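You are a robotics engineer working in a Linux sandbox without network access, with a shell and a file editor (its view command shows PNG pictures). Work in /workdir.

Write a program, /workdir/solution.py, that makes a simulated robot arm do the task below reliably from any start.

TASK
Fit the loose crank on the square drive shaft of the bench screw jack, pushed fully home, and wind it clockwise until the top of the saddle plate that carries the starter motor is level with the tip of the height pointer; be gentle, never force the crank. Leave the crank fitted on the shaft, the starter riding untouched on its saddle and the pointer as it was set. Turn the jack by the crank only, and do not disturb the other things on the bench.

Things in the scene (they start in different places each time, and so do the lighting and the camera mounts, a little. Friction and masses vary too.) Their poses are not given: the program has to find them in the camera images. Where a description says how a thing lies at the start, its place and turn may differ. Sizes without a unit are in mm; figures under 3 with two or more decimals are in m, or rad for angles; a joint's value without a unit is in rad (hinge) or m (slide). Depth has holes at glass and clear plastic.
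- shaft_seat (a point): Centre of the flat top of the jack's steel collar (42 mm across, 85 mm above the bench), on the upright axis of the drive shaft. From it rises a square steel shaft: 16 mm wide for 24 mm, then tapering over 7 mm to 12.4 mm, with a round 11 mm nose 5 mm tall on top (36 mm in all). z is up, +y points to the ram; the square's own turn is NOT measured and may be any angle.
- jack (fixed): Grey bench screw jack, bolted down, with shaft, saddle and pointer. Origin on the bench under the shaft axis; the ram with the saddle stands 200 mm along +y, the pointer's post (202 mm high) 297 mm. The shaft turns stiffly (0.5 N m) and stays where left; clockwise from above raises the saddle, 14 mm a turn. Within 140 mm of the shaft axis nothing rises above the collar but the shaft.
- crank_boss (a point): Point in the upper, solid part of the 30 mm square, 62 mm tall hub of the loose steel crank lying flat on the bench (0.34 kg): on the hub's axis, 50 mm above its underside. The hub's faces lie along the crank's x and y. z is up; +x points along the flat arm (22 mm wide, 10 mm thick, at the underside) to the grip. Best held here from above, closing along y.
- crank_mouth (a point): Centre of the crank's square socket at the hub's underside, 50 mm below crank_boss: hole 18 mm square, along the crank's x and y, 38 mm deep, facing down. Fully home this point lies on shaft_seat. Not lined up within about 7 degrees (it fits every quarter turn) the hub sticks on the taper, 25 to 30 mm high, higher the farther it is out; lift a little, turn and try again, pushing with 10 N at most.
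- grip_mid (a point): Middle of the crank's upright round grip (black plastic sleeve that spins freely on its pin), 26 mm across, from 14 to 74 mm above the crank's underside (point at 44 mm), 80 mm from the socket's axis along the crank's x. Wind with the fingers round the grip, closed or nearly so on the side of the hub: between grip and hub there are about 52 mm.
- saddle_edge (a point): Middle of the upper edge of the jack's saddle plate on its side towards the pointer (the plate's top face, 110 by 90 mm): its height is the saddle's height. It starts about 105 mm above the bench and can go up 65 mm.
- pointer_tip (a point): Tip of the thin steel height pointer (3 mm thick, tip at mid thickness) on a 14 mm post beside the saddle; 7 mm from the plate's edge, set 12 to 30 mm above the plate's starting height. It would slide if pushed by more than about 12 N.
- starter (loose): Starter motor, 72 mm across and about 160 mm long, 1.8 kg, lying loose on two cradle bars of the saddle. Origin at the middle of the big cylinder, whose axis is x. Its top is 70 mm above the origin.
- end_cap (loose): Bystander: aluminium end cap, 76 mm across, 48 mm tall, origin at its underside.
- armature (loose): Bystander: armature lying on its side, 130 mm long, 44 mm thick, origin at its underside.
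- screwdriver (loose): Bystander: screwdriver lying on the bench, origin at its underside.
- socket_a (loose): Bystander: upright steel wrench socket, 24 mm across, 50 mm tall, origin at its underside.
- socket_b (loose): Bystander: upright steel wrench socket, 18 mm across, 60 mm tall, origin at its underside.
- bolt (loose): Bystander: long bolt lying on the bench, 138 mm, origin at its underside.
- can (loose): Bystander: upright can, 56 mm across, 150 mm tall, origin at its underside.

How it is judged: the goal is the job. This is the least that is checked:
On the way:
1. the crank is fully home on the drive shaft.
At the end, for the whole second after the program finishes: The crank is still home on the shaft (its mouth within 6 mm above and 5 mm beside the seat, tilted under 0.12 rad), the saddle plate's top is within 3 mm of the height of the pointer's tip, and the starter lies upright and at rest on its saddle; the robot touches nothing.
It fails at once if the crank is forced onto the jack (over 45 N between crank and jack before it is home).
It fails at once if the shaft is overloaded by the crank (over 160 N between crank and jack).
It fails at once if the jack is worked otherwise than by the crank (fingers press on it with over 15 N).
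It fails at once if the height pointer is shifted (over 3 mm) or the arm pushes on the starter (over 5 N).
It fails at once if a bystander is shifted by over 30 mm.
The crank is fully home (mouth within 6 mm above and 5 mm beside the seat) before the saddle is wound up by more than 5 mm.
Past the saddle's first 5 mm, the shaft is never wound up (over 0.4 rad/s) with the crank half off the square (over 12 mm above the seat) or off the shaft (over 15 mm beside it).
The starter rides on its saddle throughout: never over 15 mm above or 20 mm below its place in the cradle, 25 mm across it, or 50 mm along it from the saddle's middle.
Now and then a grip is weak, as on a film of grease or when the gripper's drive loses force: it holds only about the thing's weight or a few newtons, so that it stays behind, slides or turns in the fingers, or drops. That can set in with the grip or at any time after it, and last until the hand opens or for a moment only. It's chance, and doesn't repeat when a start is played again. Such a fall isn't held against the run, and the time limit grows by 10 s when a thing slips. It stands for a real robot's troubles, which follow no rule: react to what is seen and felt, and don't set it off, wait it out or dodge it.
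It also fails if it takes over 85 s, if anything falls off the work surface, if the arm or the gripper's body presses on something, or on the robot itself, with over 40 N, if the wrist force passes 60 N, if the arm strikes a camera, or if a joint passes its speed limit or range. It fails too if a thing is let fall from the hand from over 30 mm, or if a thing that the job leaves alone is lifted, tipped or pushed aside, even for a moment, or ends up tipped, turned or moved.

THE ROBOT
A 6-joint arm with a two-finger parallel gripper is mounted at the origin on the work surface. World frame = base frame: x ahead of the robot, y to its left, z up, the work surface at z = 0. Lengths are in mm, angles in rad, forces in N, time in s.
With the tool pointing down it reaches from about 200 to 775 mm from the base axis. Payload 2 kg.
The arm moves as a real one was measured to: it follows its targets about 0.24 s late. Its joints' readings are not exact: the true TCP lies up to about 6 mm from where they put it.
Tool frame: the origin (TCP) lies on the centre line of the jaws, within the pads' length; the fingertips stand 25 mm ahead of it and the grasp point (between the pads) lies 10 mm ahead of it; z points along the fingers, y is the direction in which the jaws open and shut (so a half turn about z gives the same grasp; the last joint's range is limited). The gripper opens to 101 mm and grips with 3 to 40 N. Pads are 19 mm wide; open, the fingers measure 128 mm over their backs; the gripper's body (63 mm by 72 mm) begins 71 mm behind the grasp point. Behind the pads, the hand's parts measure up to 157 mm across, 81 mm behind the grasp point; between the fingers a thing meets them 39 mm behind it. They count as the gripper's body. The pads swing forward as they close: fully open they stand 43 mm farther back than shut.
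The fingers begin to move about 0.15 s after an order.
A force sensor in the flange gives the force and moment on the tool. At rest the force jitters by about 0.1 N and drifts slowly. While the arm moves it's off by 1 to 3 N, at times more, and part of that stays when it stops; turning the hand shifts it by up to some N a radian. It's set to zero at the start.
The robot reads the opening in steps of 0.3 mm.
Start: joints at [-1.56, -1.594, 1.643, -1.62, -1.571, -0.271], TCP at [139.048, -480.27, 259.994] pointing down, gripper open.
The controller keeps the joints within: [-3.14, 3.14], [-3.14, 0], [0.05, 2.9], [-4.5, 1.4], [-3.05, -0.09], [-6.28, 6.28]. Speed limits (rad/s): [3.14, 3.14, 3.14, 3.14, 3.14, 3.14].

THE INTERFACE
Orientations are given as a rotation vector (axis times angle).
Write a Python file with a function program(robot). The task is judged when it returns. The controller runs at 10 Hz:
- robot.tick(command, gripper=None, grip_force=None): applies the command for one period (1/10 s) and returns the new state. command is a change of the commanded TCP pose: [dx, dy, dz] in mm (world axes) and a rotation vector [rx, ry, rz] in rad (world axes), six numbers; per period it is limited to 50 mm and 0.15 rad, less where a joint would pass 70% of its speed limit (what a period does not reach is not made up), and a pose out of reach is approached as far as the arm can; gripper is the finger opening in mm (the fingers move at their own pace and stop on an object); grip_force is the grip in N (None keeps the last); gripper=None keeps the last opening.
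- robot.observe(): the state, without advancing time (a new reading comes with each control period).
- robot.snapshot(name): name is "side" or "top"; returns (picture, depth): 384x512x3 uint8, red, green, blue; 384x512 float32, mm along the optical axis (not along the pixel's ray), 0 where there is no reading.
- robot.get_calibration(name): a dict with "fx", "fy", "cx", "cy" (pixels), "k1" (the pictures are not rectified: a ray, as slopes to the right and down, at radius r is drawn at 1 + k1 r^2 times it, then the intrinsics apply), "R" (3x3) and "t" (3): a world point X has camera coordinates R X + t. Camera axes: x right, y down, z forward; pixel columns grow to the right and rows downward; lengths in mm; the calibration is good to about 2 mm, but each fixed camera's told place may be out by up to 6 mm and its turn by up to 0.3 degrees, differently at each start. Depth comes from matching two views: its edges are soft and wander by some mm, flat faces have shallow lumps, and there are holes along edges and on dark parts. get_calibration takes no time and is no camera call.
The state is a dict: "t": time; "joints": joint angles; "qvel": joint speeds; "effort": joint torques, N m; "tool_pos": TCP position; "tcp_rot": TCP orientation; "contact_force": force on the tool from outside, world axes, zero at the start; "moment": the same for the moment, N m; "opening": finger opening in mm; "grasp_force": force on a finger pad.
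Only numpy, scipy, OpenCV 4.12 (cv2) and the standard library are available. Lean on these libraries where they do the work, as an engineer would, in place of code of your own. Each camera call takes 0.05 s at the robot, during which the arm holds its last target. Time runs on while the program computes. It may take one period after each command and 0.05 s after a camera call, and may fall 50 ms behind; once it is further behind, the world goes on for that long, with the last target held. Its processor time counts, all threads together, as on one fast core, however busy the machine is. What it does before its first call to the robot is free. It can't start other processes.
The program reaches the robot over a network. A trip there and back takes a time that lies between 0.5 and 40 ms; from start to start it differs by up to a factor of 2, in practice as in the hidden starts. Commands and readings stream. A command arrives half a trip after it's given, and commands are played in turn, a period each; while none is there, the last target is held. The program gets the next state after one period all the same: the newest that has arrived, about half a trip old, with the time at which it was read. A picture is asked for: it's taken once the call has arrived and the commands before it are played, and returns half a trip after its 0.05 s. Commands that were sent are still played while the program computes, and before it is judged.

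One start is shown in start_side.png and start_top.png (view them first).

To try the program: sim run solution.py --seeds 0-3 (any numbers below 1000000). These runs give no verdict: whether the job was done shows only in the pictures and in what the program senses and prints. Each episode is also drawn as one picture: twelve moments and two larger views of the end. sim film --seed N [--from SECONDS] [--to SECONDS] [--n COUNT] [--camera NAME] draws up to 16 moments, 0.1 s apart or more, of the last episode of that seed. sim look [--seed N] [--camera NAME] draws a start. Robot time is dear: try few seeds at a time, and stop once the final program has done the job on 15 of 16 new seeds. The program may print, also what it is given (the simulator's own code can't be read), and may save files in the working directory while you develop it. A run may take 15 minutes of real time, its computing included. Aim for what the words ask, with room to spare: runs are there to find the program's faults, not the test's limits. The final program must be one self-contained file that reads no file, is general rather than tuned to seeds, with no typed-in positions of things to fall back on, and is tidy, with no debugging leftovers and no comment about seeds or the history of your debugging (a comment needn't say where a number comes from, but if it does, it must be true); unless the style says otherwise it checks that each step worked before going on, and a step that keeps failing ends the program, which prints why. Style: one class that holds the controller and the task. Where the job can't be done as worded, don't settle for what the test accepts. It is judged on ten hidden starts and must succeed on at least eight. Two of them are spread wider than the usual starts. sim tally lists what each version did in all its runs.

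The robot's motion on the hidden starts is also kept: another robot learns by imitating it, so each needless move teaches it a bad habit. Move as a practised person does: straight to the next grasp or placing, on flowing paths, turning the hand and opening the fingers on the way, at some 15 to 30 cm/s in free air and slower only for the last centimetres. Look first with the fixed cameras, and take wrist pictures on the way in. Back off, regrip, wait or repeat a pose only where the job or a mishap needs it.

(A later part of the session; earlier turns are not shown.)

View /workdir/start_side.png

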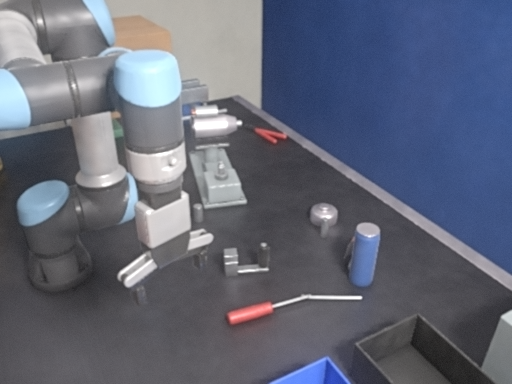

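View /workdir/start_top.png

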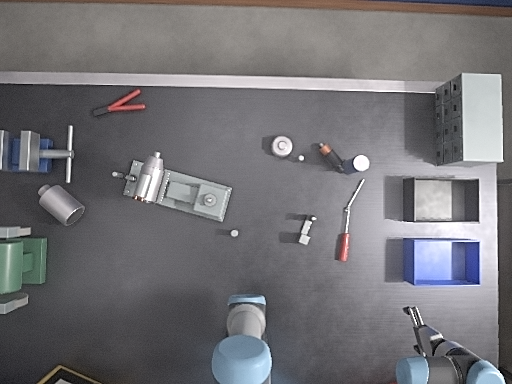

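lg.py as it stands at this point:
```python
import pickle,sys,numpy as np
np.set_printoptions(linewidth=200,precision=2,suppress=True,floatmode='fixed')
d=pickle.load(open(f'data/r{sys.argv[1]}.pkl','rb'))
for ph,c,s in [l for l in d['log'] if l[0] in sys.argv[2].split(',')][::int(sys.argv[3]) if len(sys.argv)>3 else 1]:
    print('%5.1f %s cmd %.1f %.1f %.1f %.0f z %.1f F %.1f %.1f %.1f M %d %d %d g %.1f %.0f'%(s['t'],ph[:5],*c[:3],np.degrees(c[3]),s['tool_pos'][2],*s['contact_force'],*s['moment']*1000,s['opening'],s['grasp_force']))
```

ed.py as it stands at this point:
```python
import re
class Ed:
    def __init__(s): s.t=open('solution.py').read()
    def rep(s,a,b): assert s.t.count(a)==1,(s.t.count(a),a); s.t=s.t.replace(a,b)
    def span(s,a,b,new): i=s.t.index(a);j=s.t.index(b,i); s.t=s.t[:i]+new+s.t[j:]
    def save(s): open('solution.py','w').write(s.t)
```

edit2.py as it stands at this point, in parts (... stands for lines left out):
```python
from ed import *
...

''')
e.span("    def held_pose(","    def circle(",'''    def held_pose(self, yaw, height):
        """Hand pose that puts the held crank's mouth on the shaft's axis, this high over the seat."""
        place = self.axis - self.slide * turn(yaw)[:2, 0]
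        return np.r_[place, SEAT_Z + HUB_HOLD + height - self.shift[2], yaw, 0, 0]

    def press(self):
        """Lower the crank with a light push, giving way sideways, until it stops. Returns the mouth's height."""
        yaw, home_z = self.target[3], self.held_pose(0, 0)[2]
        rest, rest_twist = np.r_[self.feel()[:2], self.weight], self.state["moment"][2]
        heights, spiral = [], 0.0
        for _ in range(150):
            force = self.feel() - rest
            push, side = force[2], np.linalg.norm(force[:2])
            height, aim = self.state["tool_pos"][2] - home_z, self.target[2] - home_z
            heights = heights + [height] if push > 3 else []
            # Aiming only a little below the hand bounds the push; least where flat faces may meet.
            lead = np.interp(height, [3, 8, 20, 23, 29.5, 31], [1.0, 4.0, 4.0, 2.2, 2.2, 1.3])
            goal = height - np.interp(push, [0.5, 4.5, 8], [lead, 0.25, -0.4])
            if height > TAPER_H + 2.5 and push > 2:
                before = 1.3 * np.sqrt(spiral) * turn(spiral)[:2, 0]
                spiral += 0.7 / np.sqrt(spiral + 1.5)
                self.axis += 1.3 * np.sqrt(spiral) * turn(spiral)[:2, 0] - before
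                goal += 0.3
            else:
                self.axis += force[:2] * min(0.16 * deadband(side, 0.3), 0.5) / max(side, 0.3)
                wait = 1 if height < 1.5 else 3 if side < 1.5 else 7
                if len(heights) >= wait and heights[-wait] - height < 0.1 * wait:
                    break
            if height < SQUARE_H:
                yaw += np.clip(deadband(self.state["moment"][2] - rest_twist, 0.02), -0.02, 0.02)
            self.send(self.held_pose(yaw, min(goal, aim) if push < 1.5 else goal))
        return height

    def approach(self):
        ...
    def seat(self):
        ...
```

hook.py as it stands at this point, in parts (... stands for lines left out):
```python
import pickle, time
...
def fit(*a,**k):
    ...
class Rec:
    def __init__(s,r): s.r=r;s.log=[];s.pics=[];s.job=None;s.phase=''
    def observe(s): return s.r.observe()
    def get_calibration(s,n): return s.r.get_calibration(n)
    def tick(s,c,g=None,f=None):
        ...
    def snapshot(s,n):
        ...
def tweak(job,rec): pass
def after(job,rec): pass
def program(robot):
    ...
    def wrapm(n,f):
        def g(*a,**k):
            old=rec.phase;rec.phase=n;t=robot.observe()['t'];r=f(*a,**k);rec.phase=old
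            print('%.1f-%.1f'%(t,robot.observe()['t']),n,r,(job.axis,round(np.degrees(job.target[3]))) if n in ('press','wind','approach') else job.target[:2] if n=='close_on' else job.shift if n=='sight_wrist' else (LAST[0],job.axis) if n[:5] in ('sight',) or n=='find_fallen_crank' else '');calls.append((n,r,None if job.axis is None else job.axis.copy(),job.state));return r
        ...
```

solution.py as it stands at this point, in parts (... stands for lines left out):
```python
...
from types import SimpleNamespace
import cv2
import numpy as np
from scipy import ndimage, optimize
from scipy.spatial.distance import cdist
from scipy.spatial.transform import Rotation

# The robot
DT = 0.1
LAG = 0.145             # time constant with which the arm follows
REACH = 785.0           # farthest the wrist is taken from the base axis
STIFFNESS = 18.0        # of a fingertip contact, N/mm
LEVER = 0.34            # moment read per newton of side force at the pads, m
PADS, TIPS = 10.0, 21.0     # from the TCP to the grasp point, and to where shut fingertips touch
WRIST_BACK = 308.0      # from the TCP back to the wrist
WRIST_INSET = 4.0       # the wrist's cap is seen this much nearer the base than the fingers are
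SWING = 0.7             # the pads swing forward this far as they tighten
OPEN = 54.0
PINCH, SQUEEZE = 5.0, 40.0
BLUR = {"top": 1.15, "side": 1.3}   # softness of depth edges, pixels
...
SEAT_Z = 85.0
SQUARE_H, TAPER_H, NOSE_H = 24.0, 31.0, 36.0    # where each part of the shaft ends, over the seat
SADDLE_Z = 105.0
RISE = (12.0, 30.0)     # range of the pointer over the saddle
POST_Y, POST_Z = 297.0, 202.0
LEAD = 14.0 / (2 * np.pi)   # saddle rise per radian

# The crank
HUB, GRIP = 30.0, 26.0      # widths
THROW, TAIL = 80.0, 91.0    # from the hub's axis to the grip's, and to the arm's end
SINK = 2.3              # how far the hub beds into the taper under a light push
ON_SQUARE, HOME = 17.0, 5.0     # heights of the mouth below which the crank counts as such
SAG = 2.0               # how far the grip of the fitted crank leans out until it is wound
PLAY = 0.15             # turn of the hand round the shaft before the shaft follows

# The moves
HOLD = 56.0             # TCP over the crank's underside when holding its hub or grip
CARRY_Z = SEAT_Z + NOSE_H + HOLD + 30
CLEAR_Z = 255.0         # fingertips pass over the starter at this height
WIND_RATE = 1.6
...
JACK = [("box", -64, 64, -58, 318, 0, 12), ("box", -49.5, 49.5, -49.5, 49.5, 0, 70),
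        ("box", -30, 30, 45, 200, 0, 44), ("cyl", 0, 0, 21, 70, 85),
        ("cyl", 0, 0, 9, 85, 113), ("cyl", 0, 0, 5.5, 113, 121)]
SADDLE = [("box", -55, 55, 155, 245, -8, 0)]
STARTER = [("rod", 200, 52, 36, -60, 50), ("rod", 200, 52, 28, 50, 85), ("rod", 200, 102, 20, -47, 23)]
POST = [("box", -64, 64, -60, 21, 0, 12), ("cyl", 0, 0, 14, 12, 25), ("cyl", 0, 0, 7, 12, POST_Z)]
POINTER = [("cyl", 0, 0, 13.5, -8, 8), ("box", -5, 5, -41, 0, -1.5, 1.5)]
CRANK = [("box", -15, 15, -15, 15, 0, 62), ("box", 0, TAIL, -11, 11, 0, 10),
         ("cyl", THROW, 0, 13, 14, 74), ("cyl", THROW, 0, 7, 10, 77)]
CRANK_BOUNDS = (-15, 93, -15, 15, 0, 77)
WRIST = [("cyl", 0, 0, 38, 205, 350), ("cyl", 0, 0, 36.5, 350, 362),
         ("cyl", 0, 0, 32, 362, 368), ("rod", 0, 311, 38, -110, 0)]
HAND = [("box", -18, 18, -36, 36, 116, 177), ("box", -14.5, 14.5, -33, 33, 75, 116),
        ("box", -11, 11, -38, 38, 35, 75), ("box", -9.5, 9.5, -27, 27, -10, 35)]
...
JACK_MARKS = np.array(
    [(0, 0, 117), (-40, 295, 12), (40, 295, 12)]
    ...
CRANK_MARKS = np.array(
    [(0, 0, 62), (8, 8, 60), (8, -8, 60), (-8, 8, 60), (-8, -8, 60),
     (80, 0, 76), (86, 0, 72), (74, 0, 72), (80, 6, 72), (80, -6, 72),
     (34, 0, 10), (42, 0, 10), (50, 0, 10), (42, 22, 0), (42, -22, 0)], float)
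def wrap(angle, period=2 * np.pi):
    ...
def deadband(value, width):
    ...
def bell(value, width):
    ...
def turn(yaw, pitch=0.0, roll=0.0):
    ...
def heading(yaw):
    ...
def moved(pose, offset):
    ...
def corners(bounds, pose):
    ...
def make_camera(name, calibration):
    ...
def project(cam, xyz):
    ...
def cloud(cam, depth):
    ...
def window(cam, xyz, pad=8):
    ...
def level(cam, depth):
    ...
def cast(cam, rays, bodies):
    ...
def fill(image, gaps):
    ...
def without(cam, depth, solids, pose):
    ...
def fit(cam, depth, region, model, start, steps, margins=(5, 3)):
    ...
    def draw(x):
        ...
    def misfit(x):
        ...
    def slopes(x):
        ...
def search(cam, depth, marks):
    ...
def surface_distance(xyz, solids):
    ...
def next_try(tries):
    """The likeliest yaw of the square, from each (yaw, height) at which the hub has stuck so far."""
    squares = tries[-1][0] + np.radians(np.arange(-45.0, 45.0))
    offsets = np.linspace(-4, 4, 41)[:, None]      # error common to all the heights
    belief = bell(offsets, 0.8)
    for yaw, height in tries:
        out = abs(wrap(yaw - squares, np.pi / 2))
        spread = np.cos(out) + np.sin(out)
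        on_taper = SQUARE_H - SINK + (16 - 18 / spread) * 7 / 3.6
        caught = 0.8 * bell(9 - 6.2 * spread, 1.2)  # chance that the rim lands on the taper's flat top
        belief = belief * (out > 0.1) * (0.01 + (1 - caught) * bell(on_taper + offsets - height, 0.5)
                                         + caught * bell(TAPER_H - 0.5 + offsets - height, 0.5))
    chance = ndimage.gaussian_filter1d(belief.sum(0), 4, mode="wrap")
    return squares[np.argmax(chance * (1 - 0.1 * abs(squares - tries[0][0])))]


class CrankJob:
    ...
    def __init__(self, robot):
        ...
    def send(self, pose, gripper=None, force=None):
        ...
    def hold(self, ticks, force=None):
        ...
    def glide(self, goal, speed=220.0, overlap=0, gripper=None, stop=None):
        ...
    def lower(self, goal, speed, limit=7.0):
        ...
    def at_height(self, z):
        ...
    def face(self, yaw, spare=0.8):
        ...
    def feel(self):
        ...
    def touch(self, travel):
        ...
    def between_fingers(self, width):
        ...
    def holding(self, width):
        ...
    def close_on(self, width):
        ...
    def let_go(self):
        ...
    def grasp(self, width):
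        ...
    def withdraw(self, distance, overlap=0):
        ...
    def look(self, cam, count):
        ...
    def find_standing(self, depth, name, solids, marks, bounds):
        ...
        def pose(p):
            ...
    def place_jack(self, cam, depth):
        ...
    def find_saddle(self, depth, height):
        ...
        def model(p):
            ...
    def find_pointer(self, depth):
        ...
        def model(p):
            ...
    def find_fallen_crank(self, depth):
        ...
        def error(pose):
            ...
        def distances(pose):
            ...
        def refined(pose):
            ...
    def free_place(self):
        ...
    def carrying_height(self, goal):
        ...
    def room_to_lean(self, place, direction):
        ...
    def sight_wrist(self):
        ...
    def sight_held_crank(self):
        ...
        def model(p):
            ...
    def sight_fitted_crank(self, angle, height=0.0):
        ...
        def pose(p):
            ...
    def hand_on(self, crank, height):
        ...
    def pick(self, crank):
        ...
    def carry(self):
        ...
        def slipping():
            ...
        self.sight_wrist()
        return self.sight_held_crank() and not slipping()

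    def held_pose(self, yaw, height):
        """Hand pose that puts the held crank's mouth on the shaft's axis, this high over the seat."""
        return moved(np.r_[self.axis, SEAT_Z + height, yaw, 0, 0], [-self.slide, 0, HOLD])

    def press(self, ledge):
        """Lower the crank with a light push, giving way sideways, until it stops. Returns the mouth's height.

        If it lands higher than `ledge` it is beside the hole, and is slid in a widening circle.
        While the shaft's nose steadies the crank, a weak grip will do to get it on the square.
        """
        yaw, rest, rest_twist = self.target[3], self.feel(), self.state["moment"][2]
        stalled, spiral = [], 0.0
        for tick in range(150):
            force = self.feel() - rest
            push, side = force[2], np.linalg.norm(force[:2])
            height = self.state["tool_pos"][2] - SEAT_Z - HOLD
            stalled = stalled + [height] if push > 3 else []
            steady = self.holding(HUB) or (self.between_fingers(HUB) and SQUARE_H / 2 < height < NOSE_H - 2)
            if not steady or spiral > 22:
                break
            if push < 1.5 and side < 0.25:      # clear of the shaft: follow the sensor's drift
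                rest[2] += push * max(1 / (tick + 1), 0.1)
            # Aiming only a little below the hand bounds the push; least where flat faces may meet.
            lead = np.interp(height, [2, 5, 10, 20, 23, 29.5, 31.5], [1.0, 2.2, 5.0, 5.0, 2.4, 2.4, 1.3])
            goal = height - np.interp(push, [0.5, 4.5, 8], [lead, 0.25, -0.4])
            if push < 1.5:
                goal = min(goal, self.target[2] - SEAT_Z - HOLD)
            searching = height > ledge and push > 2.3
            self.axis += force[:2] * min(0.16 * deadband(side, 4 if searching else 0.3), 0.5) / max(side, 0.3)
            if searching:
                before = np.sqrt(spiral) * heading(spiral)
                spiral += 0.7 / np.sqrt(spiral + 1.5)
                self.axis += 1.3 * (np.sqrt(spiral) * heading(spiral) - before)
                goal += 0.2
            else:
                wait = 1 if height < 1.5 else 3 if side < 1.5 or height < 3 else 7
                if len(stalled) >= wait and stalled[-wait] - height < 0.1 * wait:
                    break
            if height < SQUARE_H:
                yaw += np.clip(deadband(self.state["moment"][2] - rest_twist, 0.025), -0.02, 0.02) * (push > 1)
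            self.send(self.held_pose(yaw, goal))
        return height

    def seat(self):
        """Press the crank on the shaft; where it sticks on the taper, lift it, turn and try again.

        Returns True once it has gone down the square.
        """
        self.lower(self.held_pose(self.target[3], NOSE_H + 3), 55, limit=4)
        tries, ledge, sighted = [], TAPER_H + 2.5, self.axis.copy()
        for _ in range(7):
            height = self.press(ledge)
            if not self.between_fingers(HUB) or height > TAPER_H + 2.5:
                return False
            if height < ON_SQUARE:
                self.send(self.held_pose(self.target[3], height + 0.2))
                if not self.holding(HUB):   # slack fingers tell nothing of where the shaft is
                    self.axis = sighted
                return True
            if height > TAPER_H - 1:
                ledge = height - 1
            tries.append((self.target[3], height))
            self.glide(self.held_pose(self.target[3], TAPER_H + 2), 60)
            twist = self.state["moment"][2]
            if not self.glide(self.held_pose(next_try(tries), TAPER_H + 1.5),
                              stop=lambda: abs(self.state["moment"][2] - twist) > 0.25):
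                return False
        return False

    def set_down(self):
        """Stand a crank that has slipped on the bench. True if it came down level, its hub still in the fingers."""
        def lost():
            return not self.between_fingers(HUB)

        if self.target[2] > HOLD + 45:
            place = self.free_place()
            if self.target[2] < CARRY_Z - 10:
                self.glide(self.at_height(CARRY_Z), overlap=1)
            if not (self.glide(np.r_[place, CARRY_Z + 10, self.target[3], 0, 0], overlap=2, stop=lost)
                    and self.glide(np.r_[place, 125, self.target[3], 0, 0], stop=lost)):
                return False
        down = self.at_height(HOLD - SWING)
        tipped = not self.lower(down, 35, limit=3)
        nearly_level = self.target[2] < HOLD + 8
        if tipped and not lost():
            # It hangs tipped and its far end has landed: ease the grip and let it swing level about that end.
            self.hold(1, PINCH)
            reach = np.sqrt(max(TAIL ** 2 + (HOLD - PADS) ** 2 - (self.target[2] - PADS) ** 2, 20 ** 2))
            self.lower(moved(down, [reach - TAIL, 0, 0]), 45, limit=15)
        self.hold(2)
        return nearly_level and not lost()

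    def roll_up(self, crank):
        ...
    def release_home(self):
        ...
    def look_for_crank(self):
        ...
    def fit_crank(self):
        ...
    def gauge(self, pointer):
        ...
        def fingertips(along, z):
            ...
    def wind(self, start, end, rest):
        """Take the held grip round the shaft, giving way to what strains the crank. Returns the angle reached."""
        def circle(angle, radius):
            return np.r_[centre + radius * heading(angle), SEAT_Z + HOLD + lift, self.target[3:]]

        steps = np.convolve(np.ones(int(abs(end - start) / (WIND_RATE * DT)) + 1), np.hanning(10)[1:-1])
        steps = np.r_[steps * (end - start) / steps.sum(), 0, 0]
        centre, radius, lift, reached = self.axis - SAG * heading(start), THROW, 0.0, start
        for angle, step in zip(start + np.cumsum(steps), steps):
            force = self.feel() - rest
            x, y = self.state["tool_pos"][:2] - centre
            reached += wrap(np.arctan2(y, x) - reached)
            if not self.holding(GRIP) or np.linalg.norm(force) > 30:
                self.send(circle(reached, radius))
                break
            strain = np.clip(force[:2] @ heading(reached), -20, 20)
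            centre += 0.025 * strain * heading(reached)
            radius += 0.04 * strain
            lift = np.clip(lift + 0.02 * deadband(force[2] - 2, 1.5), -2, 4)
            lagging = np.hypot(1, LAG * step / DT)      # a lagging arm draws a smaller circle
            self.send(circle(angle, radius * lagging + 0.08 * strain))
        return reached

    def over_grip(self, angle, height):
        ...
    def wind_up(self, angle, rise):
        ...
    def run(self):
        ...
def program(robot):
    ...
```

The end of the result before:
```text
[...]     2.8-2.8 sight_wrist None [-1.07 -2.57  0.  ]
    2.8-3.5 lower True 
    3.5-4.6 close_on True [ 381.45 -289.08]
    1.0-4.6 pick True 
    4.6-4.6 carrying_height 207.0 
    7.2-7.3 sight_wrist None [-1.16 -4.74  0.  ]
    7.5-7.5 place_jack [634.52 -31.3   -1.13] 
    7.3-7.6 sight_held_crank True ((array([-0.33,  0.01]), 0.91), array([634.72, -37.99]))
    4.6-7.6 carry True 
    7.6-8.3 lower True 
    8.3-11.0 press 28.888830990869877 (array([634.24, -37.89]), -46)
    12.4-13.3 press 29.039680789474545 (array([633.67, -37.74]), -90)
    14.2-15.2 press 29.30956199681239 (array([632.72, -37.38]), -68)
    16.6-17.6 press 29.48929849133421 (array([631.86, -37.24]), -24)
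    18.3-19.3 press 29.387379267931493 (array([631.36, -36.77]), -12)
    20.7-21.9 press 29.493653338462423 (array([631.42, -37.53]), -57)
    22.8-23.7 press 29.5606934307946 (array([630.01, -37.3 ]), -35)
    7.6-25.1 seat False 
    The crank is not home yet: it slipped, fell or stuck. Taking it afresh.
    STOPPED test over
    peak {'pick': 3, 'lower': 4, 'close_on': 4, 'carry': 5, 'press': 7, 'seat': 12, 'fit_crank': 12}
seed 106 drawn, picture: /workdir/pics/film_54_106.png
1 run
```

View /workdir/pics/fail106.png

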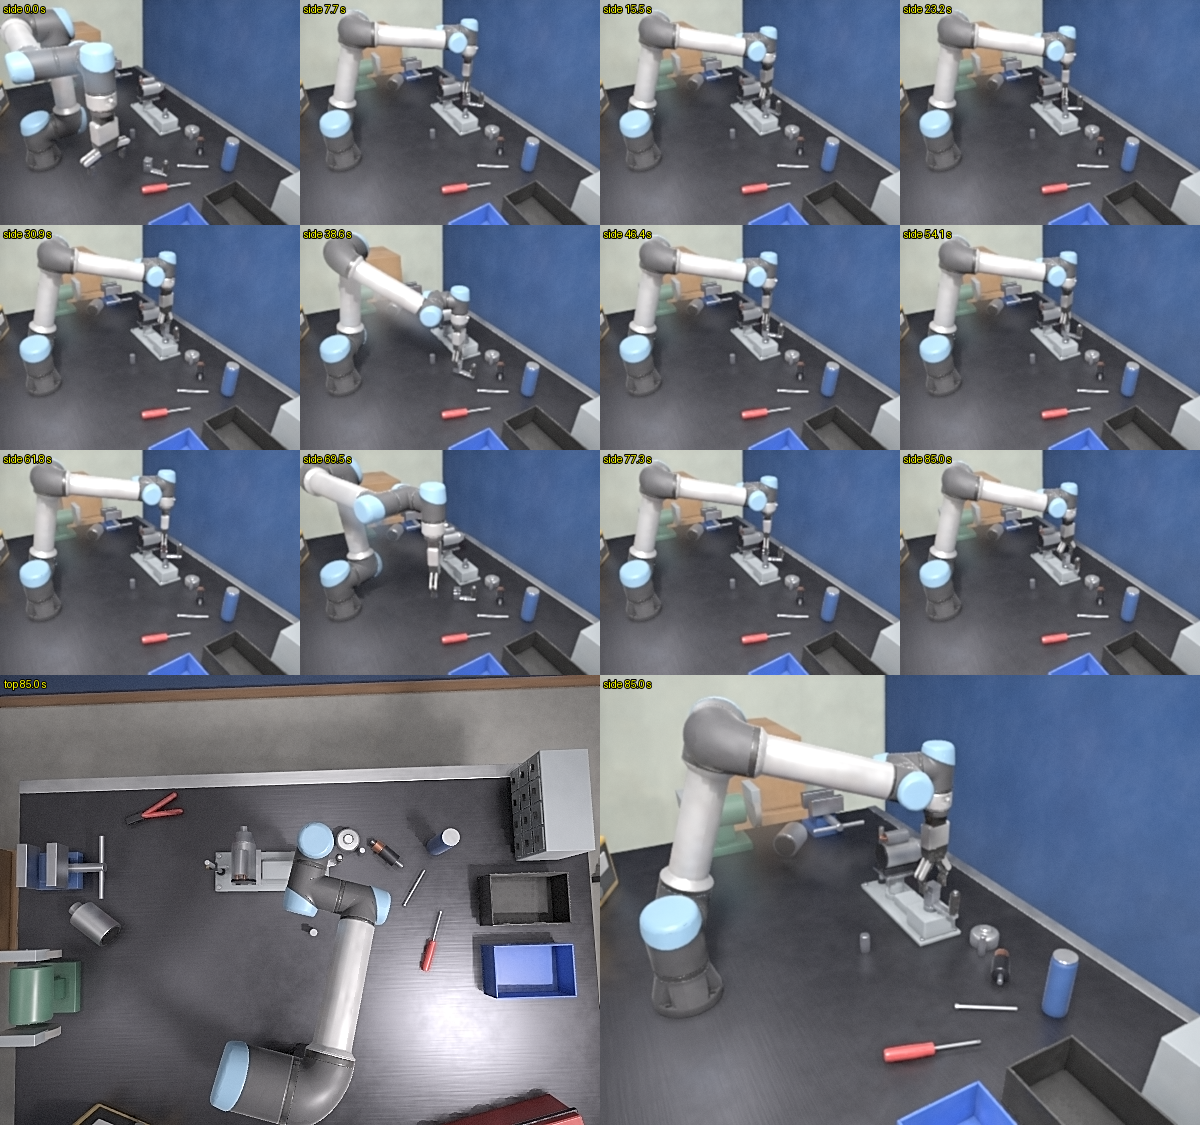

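```bash
cd /workdir && python3 lg.py 106 press,seat | tail -n +12 | head -130; cat > a21.py <<'E'
import pickle,itertools,numpy as np
np.set_printoptions(linewidth=200,precision=1,suppress=True,legacy='1.25')
feel=lambda s:np.array([-s['moment'][1]/.34,s['moment'][0]/.34,s['contact_force'][2]])
for sd in [5,6,7,8,9,10,11,12,13,16,17,18,19,20,21,22,101,106]:
    d=pickle.load(open(f'data/r{sd}.pkl','rb'));C=[c for c in d['calls'] if c[0]=='press'];k=0
    for ph,g in itertools.groupby(d['log'],lambda l:l[0]):
        g=list(g)
        if ph=='press':
            F=np.array([feel(l[2]) for l in g]);F-=F[:2].mean(0);h=np.array([l[2]['tool_pos'][2]-141 for l in g])
            i=len(F)-1
            while i>0 and F[i,2]>1: i-=1
            print(sd,'yaw %4.0f h %5.1f travel %.1f'%(np.degrees(g[-1][1][3]),h[-1],h[i]-h[-1]),'Fend',F[-1],'Fmean',F[i+1:].mean(0) if i+1<len(F) else 0,'axis-final',C[k][2]-C[-1][2]);k+=1
E
python3 a21.py
```

```text
  9.5 press cmd 634.7 -38.0 175.5 -46 z 176.3 F -1.1 -1.0 -2.7 M 32 93 32 g 29.1 36
  9.6 press cmd 634.7 -38.0 175.0 -46 z 175.8 F -1.6 -0.6 -2.9 M 41 85 29 g 29.1 36
  9.7 press cmd 634.7 -38.0 174.5 -46 z 175.3 F -0.7 -0.6 -3.1 M 49 73 20 g 29.1 36
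  9.8 press cmd 634.7 -38.0 174.0 -46 z 174.8 F -0.8 -0.3 -3.1 M 44 79 25 g 29.1 36
  9.9 press cmd 634.7 -38.0 173.5 -46 z 174.4 F -1.2 -0.7 -2.9 M 45 88 31 g 29.1 36
 10.0 press cmd 634.7 -38.0 173.1 -46 z 173.9 F -0.8 -0.8 -2.7 M 34 77 29 g 29.1 36
 10.1 press cmd 634.7 -38.0 172.6 -46 z 173.4 F -0.6 -0.7 -2.6 M 41 76 27 g 29.1 36
 10.2 press cmd 634.7 -38.0 172.1 -46 z 172.9 F -0.6 -0.5 -2.6 M 37 78 29 g 29.1 36
 10.3 press cmd 634.7 -38.0 171.6 -46 z 172.5 F -0.9 -0.5 -2.9 M 34 75 35 g 29.1 36
 10.4 press cmd 634.7 -38.0 171.1 -46 z 172.0 F -0.9 -1.1 -2.7 M 35 74 31 g 29.1 36
 10.5 press cmd 634.7 -38.0 170.4 -46 z 171.5 F -0.6 -1.2 -2.6 M 39 77 34 g 29.1 36
 10.6 press cmd 634.7 -38.0 169.7 -46 z 171.0 F -1.2 -1.1 -2.9 M 37 84 35 g 29.1 36
 10.7 press cmd 634.7 -38.0 168.8 -46 z 170.5 F -1.3 -0.8 0.3 M 79 276 26 g 29.1 36
 10.8 press cmd 634.7 -38.0 169.5 -46 z 170.1 F -2.3 -0.4 3.1 M 125 497 29 g 29.1 37
 10.9 press cmd 634.5 -37.9 170.1 -46 z 169.8 F -2.2 -0.8 4.1 M 130 549 37 g 29.1 37
 11.0 press cmd 634.3 -37.9 170.1 -46 z 169.9 F -2.0 -0.8 2.9 M 100 408 29 g 29.1 37
 11.1 seat cmd 634.3 -37.9 171.0 -46 z 170.0 F -1.6 -1.2 2.1 M 79 250 44 g 29.1 37
 11.2 seat cmd 634.3 -37.9 173.0 -46 z 170.2 F -0.7 -1.0 0.2 M 37 45 31 g 29.1 36
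 11.3 seat cmd 634.2 -37.9 174.0 -46 z 170.8 F -0.1 -0.7 -2.6 M 37 38 30 g 29.1 36
 11.4 seat cmd 634.2 -37.9 174.0 -47 z 171.8 F -0.9 -0.4 -3.5 M 37 70 25 g 29.1 36
 11.5 seat cmd 634.2 -37.9 174.0 -50 z 172.7 F -0.8 -0.5 -3.2 M 31 69 27 g 29.1 36
 11.6 seat cmd 634.2 -37.9 173.9 -54 z 173.2 F -0.5 -0.2 -3.5 M 37 64 21 g 29.1 36
 11.7 seat cmd 634.2 -37.9 173.9 -59 z 173.4 F -0.7 -0.7 -2.9 M 43 68 35 g 29.1 36
 11.8 seat cmd 634.2 -37.9 173.8 -65 z 173.5 F -0.7 -0.6 -3.1 M 42 64 20 g 29.1 36
 11.9 seat cmd 634.2 -37.9 173.7 -71 z 173.5 F -1.1 -0.2 -2.5 M 56 48 29 g 29.1 36
 12.0 seat cmd 634.2 -37.9 173.6 -77 z 173.4 F -1.5 0.5 -2.7 M 63 52 14 g 29.1 36
 12.1 seat cmd 634.2 -37.9 173.6 -82 z 173.4 F -0.6 -0.9 -3.5 M 61 34 -13 g 29.1 36
 12.2 seat cmd 634.2 -37.9 173.5 -87 z 173.3 F -0.5 1.1 -2.9 M 71 49 7 g 29.1 36
 12.3 seat cmd 634.2 -37.9 173.5 -89 z 173.2 F -0.1 -0.1 -3.6 M 66 26 -12 g 29.1 36
 12.4 seat cmd 634.2 -37.9 173.5 -90 z 173.2 F 0.7 1.0 -3.2 M 64 9 -29 g 29.1 36
 12.5 press cmd 634.2 -37.9 171.9 -90 z 173.2 F 0.5 -0.6 -2.2 M 78 13 -21 g 29.1 36
 12.6 press cmd 634.2 -37.9 171.9 -90 z 172.8 F 0.4 -0.2 -3.7 M 68 -13 -20 g 29.1 36
 12.7 press cmd 634.2 -37.9 171.5 -90 z 172.2 F 1.3 -0.6 -2.6 M 57 -10 -25 g 29.1 36
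 12.8 press cmd 634.2 -37.9 170.7 -90 z 171.7 F 0.8 0.2 -2.5 M 76 -8 -22 g 29.1 36
 12.9 press cmd 634.2 -37.9 170.0 -90 z 171.3 F 0.4 0.5 -2.4 M 83 -6 -10 g 29.1 36
 13.0 press cmd 634.2 -37.9 169.3 -90 z 170.7 F 0.5 0.3 -0.5 M 123 127 -23 g 29.1 36
 13.1 press cmd 634.2 -37.9 169.3 -90 z 170.3 F -0.1 0.2 2.9 M 185 464 -25 g 29.1 37
 13.2 press cmd 634.1 -37.8 170.3 -90 z 170.1 F -0.7 0.5 4.8 M 210 616 -42 g 29.1 37
 13.3 press cmd 633.8 -37.8 170.4 -90 z 170.0 F 0.1 0.7 4.0 M 181 432 -26 g 29.1 37
 13.4 seat cmd 633.8 -37.8 171.3 -90 z 170.2 F 0.7 0.5 2.6 M 147 175 -34 g 29.1 37
 13.5 seat cmd 633.7 -37.8 173.1 -90 z 170.4 F 1.4 -0.0 0.4 M 89 -72 -14 g 29.1 36
 13.6 seat cmd 633.7 -37.7 174.0 -90 z 171.0 F 0.3 -0.1 -2.9 M 73 9 -9 g 29.1 36
 13.7 seat cmd 633.7 -37.7 174.0 -89 z 172.0 F 0.8 -0.3 -3.1 M 65 -159 -14 g 29.1 36
 13.8 seat cmd 633.7 -37.7 173.9 -85 z 172.8 F 1.4 -0.3 -3.4 M 62 -213 -26 g 29.1 36
 13.9 seat cmd 633.7 -37.7 173.8 -79 z 173.2 F 1.2 -1.1 -3.6 M -16 -235 -19 g 29.1 36
 14.0 seat cmd 633.7 -37.7 173.6 -74 z 173.4 F 0.7 -0.0 -3.4 M -74 -301 -13 g 29.1 36
 14.1 seat cmd 633.7 -37.7 173.5 -69 z 173.4 F 1.2 -0.2 -2.6 M -42 -296 -10 g 29.1 36
 14.2 seat cmd 633.7 -37.7 173.5 -68 z 173.3 F 0.9 -0.8 -3.0 M -15 -279 6 g 29.1 36
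 14.3 press cmd 633.7 -37.7 172.0 -68 z 173.3 F 1.2 -0.5 -3.1 M 7 -234 6 g 29.1 36
 14.4 press cmd 633.7 -37.7 172.0 -68 z 172.9 F 0.3 0.0 -1.6 M 97 -148 20 g 29.1 36
 14.5 press cmd 633.6 -37.7 171.9 -68 z 172.3 F 0.1 0.1 -3.1 M 117 -153 6 g 29.1 36
 14.6 press cmd 633.6 -37.7 170.9 -68 z 171.9 F 0.4 -0.7 -2.6 M 113 -152 4 g 29.1 36
 14.7 press cmd 633.6 -37.7 170.3 -68 z 171.5 F 0.4 -0.5 -1.9 M 135 -137 5 g 29.1 36
 14.8 press cmd 633.6 -37.6 170.0 -68 z 171.0 F 1.1 -0.7 -2.5 M 130 -175 -5 g 29.1 36
 14.9 press cmd 633.5 -37.6 168.9 -68 z 170.6 F -0.1 -0.5 1.1 M 137 103 18 g 29.1 36
 15.0 press cmd 633.4 -37.5 170.2 -68 z 170.3 F -1.4 -0.4 4.5 M 150 460 10 g 29.1 37
 15.1 press cmd 633.1 -37.5 170.6 -68 z 170.2 F -1.0 -0.3 4.0 M 135 391 16 g 29.1 37
 15.2 press cmd 632.8 -37.4 170.4 -68 z 170.3 F -0.1 0.0 2.5 M 87 53 -3 g 29.1 37
 15.3 seat cmd 632.8 -37.4 171.3 -68 z 170.4 F 0.9 -0.4 1.1 M 67 -365 -2 g 29.1 37
 15.4 seat cmd 632.7 -37.4 173.1 -68 z 170.6 F 2.2 -0.1 -1.7 M 52 -838 6 g 29.1 36
 15.5 seat cmd 632.7 -37.4 174.0 -68 z 171.1 F 2.9 0.6 -5.5 M 276 -1149 -1 g 29.1 36
 15.6 seat cmd 632.7 -37.4 174.0 -67 z 172.0 F 3.2 1.2 -4.9 M 450 -1116 0 g 29.1 36
 15.7 seat cmd 632.7 -37.4 174.0 -65 z 172.8 F 2.9 0.6 -5.2 M 444 -1081 4 g 29.1 36
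 15.8 seat cmd 632.7 -37.4 173.9 -60 z 173.2 F 2.4 1.2 -4.8 M 337 -1049 9 g 29.1 36
 15.9 seat cmd 632.7 -37.4 173.9 -55 z 173.4 F 2.5 0.3 -4.5 M 159 -1077 10 g 29.1 36
 16.0 seat cmd 632.7 -37.4 173.8 -49 z 173.6 F 2.3 -0.4 -3.7 M 48 -908 4 g 29.1 36
 16.1 seat cmd 632.7 -37.4 173.7 -43 z 173.6 F 1.8 -0.9 -3.7 M 84 -642 15 g 29.1 36
 16.2 seat cmd 632.7 -37.4 173.6 -37 z 173.5 F 0.7 -1.1 -3.5 M 108 -352 27 g 29.1 36
 16.3 seat cmd 632.7 -37.4 173.6 -32 z 173.4 F -1.6 -0.3 -4.1 M 64 -48 18 g 29.1 36
 16.4 seat cmd 632.7 -37.4 173.5 -28 z 173.3 F -1.0 -1.4 -4.1 M 32 85 37 g 29.1 37
 16.5 seat cmd 632.7 -37.4 173.5 -25 z 173.2 F -2.0 -0.9 -3.2 M 27 99 44 g 29.1 37
 16.6 seat cmd 632.7 -37.4 173.5 -24 z 173.2 F -1.8 -0.7 -3.7 M 17 106 41 g 29.1 37
 16.7 press cmd 632.7 -37.4 171.9 -24 z 173.1 F -2.2 -0.5 -3.2 M 24 94 30 g 29.1 37
 16.8 press cmd 632.7 -37.4 171.8 -24 z 172.8 F -2.7 -1.1 -3.0 M 20 114 51 g 29.1 37
 16.9 press cmd 632.7 -37.4 171.5 -24 z 172.2 F -1.7 -0.6 -2.7 M 15 124 24 g 29.1 37
 17.0 press cmd 632.7 -37.4 170.7 -24 z 171.7 F -2.2 -1.1 -2.6 M 2 113 35 g 29.1 37
 17.1 press cmd 632.7 -37.4 170.0 -24 z 171.2 F -2.0 -1.2 -2.7 M 9 121 40 g 29.1 37
 17.2 press cmd 632.7 -37.4 169.2 -24 z 170.7 F -2.2 -0.4 0.1 M 58 331 27 g 29.1 37
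 17.3 press cmd 632.7 -37.4 169.7 -24 z 170.4 F -4.0 -0.2 4.4 M 129 756 40 g 29.1 37
 17.4 press cmd 632.4 -37.3 170.7 -24 z 170.3 F -4.4 -0.6 5.8 M 157 896 42 g 29.1 37
 17.5 press cmd 632.1 -37.3 170.7 -24 z 170.3 F -3.4 -0.6 4.1 M 102 613 38 g 29.1 37
 17.6 press cmd 631.9 -37.2 170.6 -24 z 170.5 F -2.1 -1.2 1.8 M 29 251 32 g 29.1 37
 17.7 seat cmd 631.9 -37.2 171.4 -24 z 170.6 F -1.7 -1.2 1.0 M -43 -75 21 g 29.1 37
 17.8 seat cmd 631.9 -37.2 173.1 -24 z 170.7 F -0.8 -1.3 -1.0 M -64 -213 32 g 29.1 37
 17.9 seat cmd 631.9 -37.2 174.0 -24 z 171.1 F -1.4 -1.3 -3.4 M -59 -11 41 g 29.1 36
 18.0 seat cmd 631.9 -37.2 173.9 -22 z 172.1 F -1.8 -1.0 -3.3 M -63 -44 23 g 29.1 37
 18.1 seat cmd 631.9 -37.2 173.8 -18 z 172.8 F -1.4 -0.7 -3.7 M -91 -53 26 g 29.1 37
 18.2 seat cmd 631.9 -37.2 173.6 -14 z 173.2 F -1.1 -2.1 -3.5 M -218 -67 38 g 29.1 37
 18.3 seat cmd 631.9 -37.2 173.5 -12 z 173.3 F -1.5 -1.2 -3.0 M -302 -142 22 g 29.1 37
 18.4 press cmd 631.9 -37.2 172.0 -12 z 173.3 F -1.2 -2.1 -3.3 M -329 -196 34 g 29.1 37
 18.5 press cmd 631.9 -37.2 172.0 -12 z 173.0 F -0.6 -2.6 -2.8 M -198 -257 40 g 29.1 37
 18.6 press cmd 631.9 -37.2 171.7 -12 z 172.4 F -1.9 -2.8 -2.4 M -172 -279 48 g 29.1 37
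 18.7 press cmd 631.9 -37.2 171.1 -12 z 172.0 F -1.5 -2.6 -2.4 M -171 -291 56 g 29.1 37
 18.8 press cmd 631.9 -37.2 170.5 -12 z 171.6 F -1.2 -1.8 -2.2 M -141 -280 38 g 29.1 37
 18.9 press cmd 632.0 -37.1 169.9 -12 z 171.1 F -1.7 -2.1 -2.0 M -126 -266 39 g 29.1 37
 19.0 press cmd 632.0 -37.1 169.3 -12 z 170.6 F -2.2 -1.8 0.8 M -74 -11 47 g 29.1 37
 19.1 press cmd 632.0 -37.0 170.1 -12 z 170.4 F -3.4 -2.2 4.2 M -23 410 48 g 29.1 37
 19.2 press cmd 631.8 -36.9 170.7 -12 z 170.3 F -3.6 -1.8 4.7 M -61 505 50 g 29.1 37
 19.3 press cmd 631.5 -36.8 170.7 -12 z 170.4 F -2.6 -2.7 2.3 M -189 242 34 g 29.1 37
 19.4 seat cmd 631.5 -36.8 171.5 -12 z 170.5 F -1.4 -2.6 0.6 M -309 -115 37 g 29.1 37
 19.5 seat cmd 631.4 -36.8 173.2 -12 z 170.7 F -0.2 -2.7 -2.2 M -431 -556 33 g 29.1 37
 19.6 seat cmd 631.4 -36.8 174.0 -12 z 171.2 F 0.0 -2.7 -5.1 M -318 -932 35 g 29.1 37
 19.7 seat cmd 631.4 -36.8 174.0 -13 z 172.1 F 0.9 -2.8 -4.8 M -284 -970 50 g 29.1 37
 19.8 seat cmd 631.4 -36.8 174.0 -16 z 172.9 F 1.0 -2.8 -4.9 M -251 -950 50 g 29.1 37
 19.9 seat cmd 631.4 -36.8 173.9 -20 z 173.3 F 0.2 -2.2 -3.8 M -115 -960 41 g 29.1 37
 20.0 seat cmd 631.4 -36.8 173.9 -25 z 173.5 F 1.9 -1.3 -4.4 M 123 -1033 37 g 29.1 37
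 20.1 seat cmd 631.4 -36.8 173.8 -31 z 173.6 F 0.5 -1.7 -3.2 M 151 -910 72 g 29.1 37
 20.2 seat cmd 631.4 -36.8 173.7 -38 z 173.6 F 0.0 -0.7 -3.5 M 86 -769 45 g 29.1 37
 20.3 seat cmd 631.4 -36.8 173.6 -44 z 173.6 F 0.6 0.2 -3.8 M 9 -588 44 g 29.1 37
 20.4 seat cmd 631.4 -36.8 173.6 -49 z 173.5 F -0.8 -1.3 -3.0 M -37 -353 42 g 29.1 37
 20.5 seat cmd 631.4 -36.8 173.5 -53 z 173.4 F 0.3 0.1 -2.9 M 310 -297 46 g 29.1 37
 20.6 seat cmd 631.4 -36.8 173.5 -56 z 173.3 F 0.3 1.9 -3.3 M 785 -437 50 g 29.1 37
 20.7 seat cmd 631.4 -36.8 173.5 -57 z 173.3 F 0.1 2.5 -2.8 M 1176 -611 57 g 29.1 36
 20.8 press cmd 631.4 -36.8 172.0 -57 z 173.2 F 0.9 4.6 -2.6 M 1439 -722 55 g 29.1 36
 20.9 press cmd 631.4 -36.7 171.9 -57 z 173.0 F 1.0 3.2 -1.6 M 1304 -866 46 g 29.1 37
 21.0 press cmd 631.5 -36.6 171.9 -57 z 172.6 F 1.3 2.8 -1.2 M 1133 -1079 40 g 29.1 37
 21.1 press cmd 631.6 -36.7 171.5 -57 z 172.3 F 1.8 2.3 -0.9 M 1040 -1106 57 g 29.1 37
 21.2 press cmd 631.8 -36.7 171.3 -57 z 172.0 F 2.3 2.4 -1.2 M 952 -1073 33 g 29.1 37
 21.3 press cmd 632.0 -36.8 170.8 -57 z 171.7 F 2.3 1.4 -1.2 M 860 -980 41 g 29.1 37
 21.4 press cmd 632.1 -36.9 170.4 -57 z 171.3 F 2.1 1.7 -1.2 M 788 -893 34 g 29.1 37
 21.5 press cmd 632.2 -37.1 169.9 -57 z 170.9 F 1.8 1.8 -1.3 M 731 -793 27 g 29.1 37
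 21.6 press cmd 632.3 -37.2 169.2 -57 z 170.6 F 0.1 2.2 2.1 M 796 -297 27 g 29.1 37
 21.7 press cmd 632.2 -37.4 170.4 -57 z 170.4 F -1.4 2.1 5.4 M 907 209 46 g 29.1 37
 21.8 press cmd 631.9 -37.5 170.8 -57 z 170.4 F -1.5 2.7 4.5 M 1052 187 52 g 29.1 37
 21.9 press cmd 631.5 -37.5 170.6 -57 z 170.5 F -0.3 3.2 1.8 M 1191 -277 48 g 29.1 37
 22.0 seat cmd 631.5 -37.5 171.5 -57 z 170.6 F 0.9 3.6 -0.1 M 1342 -822 51 g 29.1 37
 22.1 seat cmd 631.4 -37.5 173.2 -57 z 170.7 F 2.5 3.6 -3.1 M 1408 -1396 41 g 29.1 36
 22.2 seat cmd 631.4 -37.5 174.0 -57 z 171.1 F 4.3 3.4 -6.6 M 1331 -1923 33 g 29.1 37
 22.3 seat cmd 631.4 -37.5 174.0 -56 z 172.0 F 4.4 2.8 -6.4 M 1286 -1873 36 g 29.1 37
 22.4 seat cmd 631.4 -37.5 173.9 -52 z 172.8 F 5.1 2.5 -6.4 M 1185 -1823 28 g 29.1 37
5 yaw  -14 h  30.9 travel 1.1 Fend [-0.8 -0.2  5.2] Fmean [-0.8 -0.2  4.4] axis-final [-0.5  1.4]
5 yaw  -58 h   1.0 travel 0.3 Fend [-1.6  0.1  2.6] Fmean [-1.6  0.1  2.6] axis-final [0. 0.]
6 yaw  -14 h   0.6 travel 0.1 Fend [-0.7  0.3  7.2] Fmean [-0.5  0.3  8.4] axis-final [0. 0.]
7 yaw  -20 h  23.9 travel 2.6 Fend [-0.5  0.1  6.1] Fmean [ 0.3 -0.   4.3] axis-final [ 0.2 -0. ]
7 yaw  -34 h  -0.1 travel 0.3 Fend [-1.5  0.2  3.6] Fmean [-1.5  0.2  3.6] axis-final [0. 0.]
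8 yaw  -37 h   0.3 travel 0.2 Fend [-1.9 -0.3  4.6] Fmean [-1.9 -0.3  4.6] axis-final [0. 0.]
9 yaw  -20 h  30.4 travel 0.7 Fend [-1.2 -0.   6.7] Fmean [-1.1 -0.1  5.9] axis-final [-3.1  0.5]
9 yaw  -62 h  26.1 travel 3.8 Fend [-0.4 -0.7  5.4] Fmean [-0.6 -1.   3.5] axis-final [-0.5 -0.9]
9 yaw  -85 h  27.5 travel 1.5 Fend [-1.1  0.1  5.4] Fmean [-1.3  0.1  5.2] axis-final [-1.3 -0.8]
9 yaw  -41 h   0.1 travel 0.2 Fend [-1.4 -0.   5.3] Fmean [-1.4 -0.   5.3] axis-final [0. 0.]
10 yaw  -13 h  -0.9 travel 0.2 Fend [-2.  -0.   5.8] Fmean [-2.  -0.   5.8] axis-final [0. 0.]
13 yaw  -15 h  27.8 travel 2.6 Fend [ 0.6 -0.4  4.6] Fmean [ 0.7 -1.1  3.5] axis-final [-1.3  3.3]
13 yaw  -46 h   1.2 travel 2.9 Fend [0.3 0.5 3.5] Fmean [-0.2  0.1  2.8] axis-final [0. 0.]
16 yaw  -18 h  29.3 travel 1.1 Fend [-0.6  0.2  5. ] Fmean [-1.   0.2  5.3] axis-final [-1.8  1.1]
16 yaw  -62 h  -0.9 travel 1.6 Fend [-2.5  0.6  7.4] Fmean [-0.5  0.1  2.6] axis-final [0. 0.]
17 yaw  -21 h  -0.4 travel 0.4 Fend [-2.9 -0.1  7.4] Fmean [-1.9 -0.1  5.3] axis-final [0. 0.]
18 yaw  -14 h  -0.6 travel 0.1 Fend [-3.1 -0.3  7.4] Fmean [-3.1 -0.3  7.4] axis-final [0. 0.]
19 yaw  -17 h  29.9 travel 1.0 Fend [-0.6  0.2  5. ] Fmean [-0.7  0.2  4.8] axis-final [ 2.4 -0.8]
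19 yaw  -60 h  26.5 travel 4.3 Fend [-0.5  0.1  5.8] Fmean [-1.2  0.4  3.8] axis-final [ 0.2 -0.1]
19 yaw  -87 h   0.2 travel 0.3 Fend [-1.8  0.5  4.8] Fmean [-1.8  0.5  4.8] axis-final [0. 0.]
20 yaw  -37 h  25.1 travel 3.5 Fend [-1.2  0.1  5.4] Fmean [-1.7  0.4  3.7] axis-final [0.6 0.4]
20 yaw  -55 h  29.6 travel 1.3 Fend [-0.5  0.2  4.4] Fmean [-0.5  0.2  3.6] axis-final [0.5 0.4]
20 yaw  -16 h   0.0 travel 0.2 Fend [-2.7 -0.3  7.1] Fmean [-2.7 -0.3  7.1] axis-final [0. 0.]
21 yaw  -43 h  22.6 travel 4.5 Fend [0.2 0.6 3.8] Fmean [-0.  -0.9  3.2] axis-final [ 0.4 -0. ]
21 yaw  -53 h  -0.5 travel 0.1 Fend [-2.7  0.3  6.1] Fmean [-2.7  0.3  6.1] axis-final [0. 0.]
22 yaw  -38 h  -1.1 travel 0.2 Fend [-2.1  0.4  5.2] Fmean [-2.1  0.4  5.2] axis-final [0. 0.]
101 yaw  -23 h  23.1 travel 3.7 Fend [0.1 0.8 4. ] Fmean [-0.3 -0.9  2.9] axis-final [0.2 0. ]
101 yaw  -34 h  -0.5 travel 0.2 Fend [-1.4 -0.1  5.4] Fmean [-1.4 -0.1  5.4] axis-final [0. 0.]
106 yaw  -46 h  28.9 travel 1.1 Fend [-0.9  0.2  6. ] Fmean [-1.   0.2  5.7] axis-final [ 4.2 -0.6]
106 yaw  -90 h  29.0 travel 1.2 Fend [-1.3  0.3  6.9] Fmean [-1.2  0.3  5.7] axis-final [ 3.7 -0.4]
106 yaw  -68 h  29.3 travel 0.6 Fend [-0.7  0.1  4.9] Fmean [-1.3  0.2  5.4] axis-final [ 2.7 -0.1]
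106 yaw  -24 h  29.5 travel 0.7 Fend [-0.4  0.   5. ] Fmean [-1.4  0.2  6.4] axis-final [1.9 0.1]
106 yaw  -12 h  29.4 travel 1.2 Fend [-1.4  0.2  5.4] Fmean [-1.2  0.5  5.1] axis-final [1.3 0.5]
106 yaw  -57 h  29.5 travel 0.4 Fend [-1.5 -0.5  3.9] Fmean [-2.2 -1.1  5.6] axis-final [ 1.4 -0.2]
106 yaw  -35 h  29.6 travel 1.5 Fend [0.7 0.6 7.5] Fmean [0.5 0.5 4.4] axis-final [0. 0.]
```

```bash
cd /workdir && md5sum solution.py && cp solution.py bak2.py && cat > edit15.py <<'E'
from ed import Ed
e=Ed()
e.rep('''LEVER = 0.34 ''','''FLEX = 0.2              # a push bends the arm, which is felt as this share of it towards the base
LEVER = 0.34 ''')
e.rep('''SINK = 2.3 ''','''NOSE_GAP = 3.5          # from the shaft's nose to each wall of the hole
SINK = 2.3 ''')
e.span("        caught = 0.8 * bell","    chance = ndimage",'''        caught = 0.1 + 0.7 * bell(9 - 6.2 * spread, 1.2)    # chance that the rim lands on the taper's flat top
        belief = belief * ((out > 0.1) * (0.01 + (1 - caught) * bell(on_taper + offsets - height, 0.5))
                           + caught * bell(TAPER_H - 1 + offsets - height, 0.5))
''')
e.rep("def press(self, ledge):","def press(self):")
e.rep("If it lands higher than `ledge` it is beside the hole, and is slid in a widening circle.","If it lands on the shaft's nose, it is slid in a widening circle until the nose enters the hole.")
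e.rep("While the shaft's nose steadies the crank, a weak grip will do to get it on the square.","From then on the nose steadies it, and even a weak grip will do to get it on the square.")
e.rep('''            force = self.feel() - rest
            push, side''','''            force = self.feel() - rest
            force[:2] += FLEX * force[2] * self.axis / np.linalg.norm(self.axis)
            push, side''')
e.rep("searching = height > ledge and push > 2.3","searching = height > ON_NOSE and push > 2.3")
e.rep('''ON_SQUARE, HOME = 17.0, 5.0     # heights of the mouth below which the crank counts as such
''','''ON_NOSE = 32.5          # height of the mouth with only the shaft's nose in the hole
ON_SQUARE, HOME = 17.0, 5.0     # heights of the mouth below which the crank counts as such
''')
e.span('    def seat(self):','    def set_down','''    def centre(self, rest):
        """With the shaft's nose in the hole, feel for two of the hole's walls and stand off from each."""
        yaw = self.target[3]
        for away in (heading(yaw), heading(yaw + np.pi / 2)):
            start, correction = self.held_pose(yaw, ON_NOSE), 0.0
            for travel in np.arange(0.6, 9.5, 0.6):
                self.send(np.r_[start[:2] - travel * away, start[2:]])
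                force = (self.feel() - rest)[:2]
                if force @ away > max(1.0, 0.7 * np.linalg.norm(force)):
                    correction = (self.state["tool_pos"][:2] - start[:2] + 0.3 * force) @ away + NOSE_GAP
                    break
            self.axis += correction * away
        self.glide(self.held_pose(yaw, ON_NOSE))
        self.hold(1)

    def seat(self):
        """Press the crank on the shaft; where it sticks on the taper, lift it, turn and try again.

        Returns True once it has gone down the square.
        """
        tries, sighted, rest = [], self.axis.copy(), self.feel()
        self.lower(self.held_pose(self.target[3], NOSE_H + 3), 55, limit=4)
        while True:
            height = self.press()
            if not self.between_fingers(HUB) or height > ON_NOSE:
                return False
            if height < ON_SQUARE:
                self.send(self.held_pose(self.target[3], height + 0.2))
                if not self.holding(HUB):   # slack fingers tell nothing of where the shaft is
                    self.axis = sighted
                return True
            tries.append((self.target[3], height))
            if len(tries) == 6:
                return False
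            self.glide(self.held_pose(self.target[3], ON_NOSE + 0.5), 60)
            twist = self.state["moment"][2]
            if not self.glide(self.held_pose(next_try(tries), ON_NOSE),
                              stop=lambda: abs(self.state["moment"][2] - twist) > 0.25):
                return False
            if height > TAPER_H - 3.5 and self.holding(HUB):    # too high for the taper to have centred it
                self.centre(rest)

''')
e.save()
E
python3 edit15.py; sed -i "s/('press','wind','approach')/('press','wind','centre')/" hook.py
cat > mc2.py <<'E'
from solution import *
rng=np.random.default_rng(0);N=[]
for _ in range(1500):
    sq=rng.uniform(-np.pi/4,np.pi/4);z=rng.normal(-.2,.8);off=rng.normal(0,1.6,2);yaw=0;T=[]
    for n in range(1,12):
        out=abs(wrap(yaw-sq,np.pi/2));sp=np.cos(out)+np.sin(out)
        if abs(off).max()>9-6.2*sp+.2: h=30.1
        elif out<.11: break
        else: h=21.7+(16-18/sp)*7/3.6
        T.append((yaw,h+z+rng.normal(0,.45)));yaw=next_try(T);off=rng.normal(0,.7,2)
    N.append(n)
print(np.mean(N),np.bincount(N))
E
python3 mc2.py; . fn.sh; f 106 "[]" gauge; python3 lg.py 106 centre
```

```text
37792c8a40f54f75626ce3f57c1eb4e0  solution.py
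2.8953333333333333 [  0 182 362 500 358  85  11   2]
seed 106: ran (25.11 s, 0.38 s of it while the program computed)
  peaks (forces smoothed over 0.04 s; joint_speed as a share of its limit): {'wrist_N': 5.42, 'joint_speed': 0.32}
  printed:
    0.7-0.7 place_jack [634.72 -40.84   0.  ] 
    2.8-2.8 sight_wrist None [-1.46 -2.75  0.  ]
    2.8-3.5 lower True 
    3.5-4.6 close_on True [ 381.83 -288.92]
    1.0-4.6 pick True 
    4.6-4.6 carrying_height 207.0 
    7.2-7.3 sight_wrist None [-1.5  -3.94  0.  ]
    7.5-7.5 place_jack [634.11 -30.86  -0.72] 
    7.3-7.5 sight_held_crank True ((array([-0.47,  0.  ]), 0.91), array([634.98, -38.02]))
    4.6-7.5 carry True 
    7.5-8.2 lower True 
    8.2-10.9 press 28.855436688511418 (array([634.98, -38.02]), -46)
    12.3-14.1 centre None (array([637.71, -37.03]), -90)
    14.1-15.9 press 22.53352092175345 (array([637.56, -37.02]), -89)
    16.7-18.2 press 24.724938900176653 (array([637.73, -37.23]), -100)
    19.1-23.2 press -1.0554845152146584 (array([637.51, -37.1 ]), -78)
    7.5-23.3 seat True 
    23.3-23.5 sight_fitted_crank (-1.3835882851305306, -0.8422897702033774) ((array([-1.38, -0.84]), 1.0), array([637.51, -37.1 ]))
    23.3-23.8 release_home -1.369890418489331 
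    1.0-23.8 fit_crank -1.369890418489331 
    STOPPED test over
    peak {'pick': 3, 'lower': 4, 'close_on': 3, 'carry': 6, 'press': 4, 'seat': 6, 'centre': 5, 'release_home': 1}
seed 106 drawn, picture: /workdir/pics/film_55_106.png
1 run
 12.4 centr cmd 635.0 -37.4 173.5 -90 z 173.2 F 1.1 0.0 -2.8 M 70 1 -29 g 29.1 36
 12.5 centr cmd 635.0 -36.8 173.5 -90 z 173.1 F 0.8 -0.5 -2.7 M 57 -2 -20 g 29.1 36
 12.6 centr cmd 635.0 -36.2 173.5 -90 z 173.1 F 0.3 -0.9 -3.2 M 55 5 -10 g 29.1 36
 12.7 centr cmd 635.0 -35.6 173.5 -90 z 173.1 F 1.1 0.3 -2.8 M 71 -7 -20 g 29.1 36
 12.8 centr cmd 635.0 -35.0 173.5 -90 z 173.1 F 0.7 -0.1 -2.7 M 58 -7 -15 g 29.1 36
 12.9 centr cmd 635.0 -34.4 173.5 -90 z 173.1 F 0.4 -0.1 -2.8 M 71 0 -19 g 29.1 36
 13.0 centr cmd 635.0 -33.8 173.5 -90 z 173.1 F 1.1 -0.2 -2.7 M 76 -5 -30 g 29.1 36
 13.1 centr cmd 635.0 -33.2 173.5 -90 z 173.1 F 1.1 -0.1 -2.5 M 75 -12 -28 g 29.1 36
 13.2 centr cmd 635.0 -32.6 173.5 -90 z 173.1 F 1.7 -0.2 -2.7 M 70 -17 -33 g 29.1 36
 13.3 centr cmd 635.0 -32.0 173.5 -90 z 173.1 F 1.4 -0.3 -3.1 M 65 -14 -33 g 29.1 36
 13.4 centr cmd 635.0 -31.4 173.5 -90 z 173.1 F 0.9 -1.2 -3.2 M -500 -30 -33 g 29.1 36
 13.5 centr cmd 634.4 -37.0 173.5 -90 z 173.1 F 0.9 -2.9 -3.2 M -958 -53 -16 g 29.1 36
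 13.6 centr cmd 633.8 -37.0 173.5 -90 z 173.1 F 0.5 -0.3 -3.2 M -35 -85 0 g 29.1 36
 13.7 centr cmd 633.2 -37.0 173.5 -90 z 173.1 F 0.1 -0.2 -2.5 M 58 -7 -11 g 29.1 36
 13.8 centr cmd 632.6 -37.0 173.5 -90 z 173.1 F 2.0 0.4 -3.0 M 225 -310 -13 g 29.1 36
 13.9 centr cmd 635.1 -37.0 173.5 -90 z 173.2 F 3.5 1.4 -3.5 M 533 -1037 -6 g 29.1 36
 14.0 centr cmd 637.7 -37.0 173.5 -90 z 173.2 F 1.5 0.5 -2.5 M 331 -444 -4 g 29.1 36
 14.1 centr cmd 637.7 -37.0 173.5 -90 z 173.2 F 0.9 -0.1 -3.4 M 52 -1 -10 g 29.1 36
```

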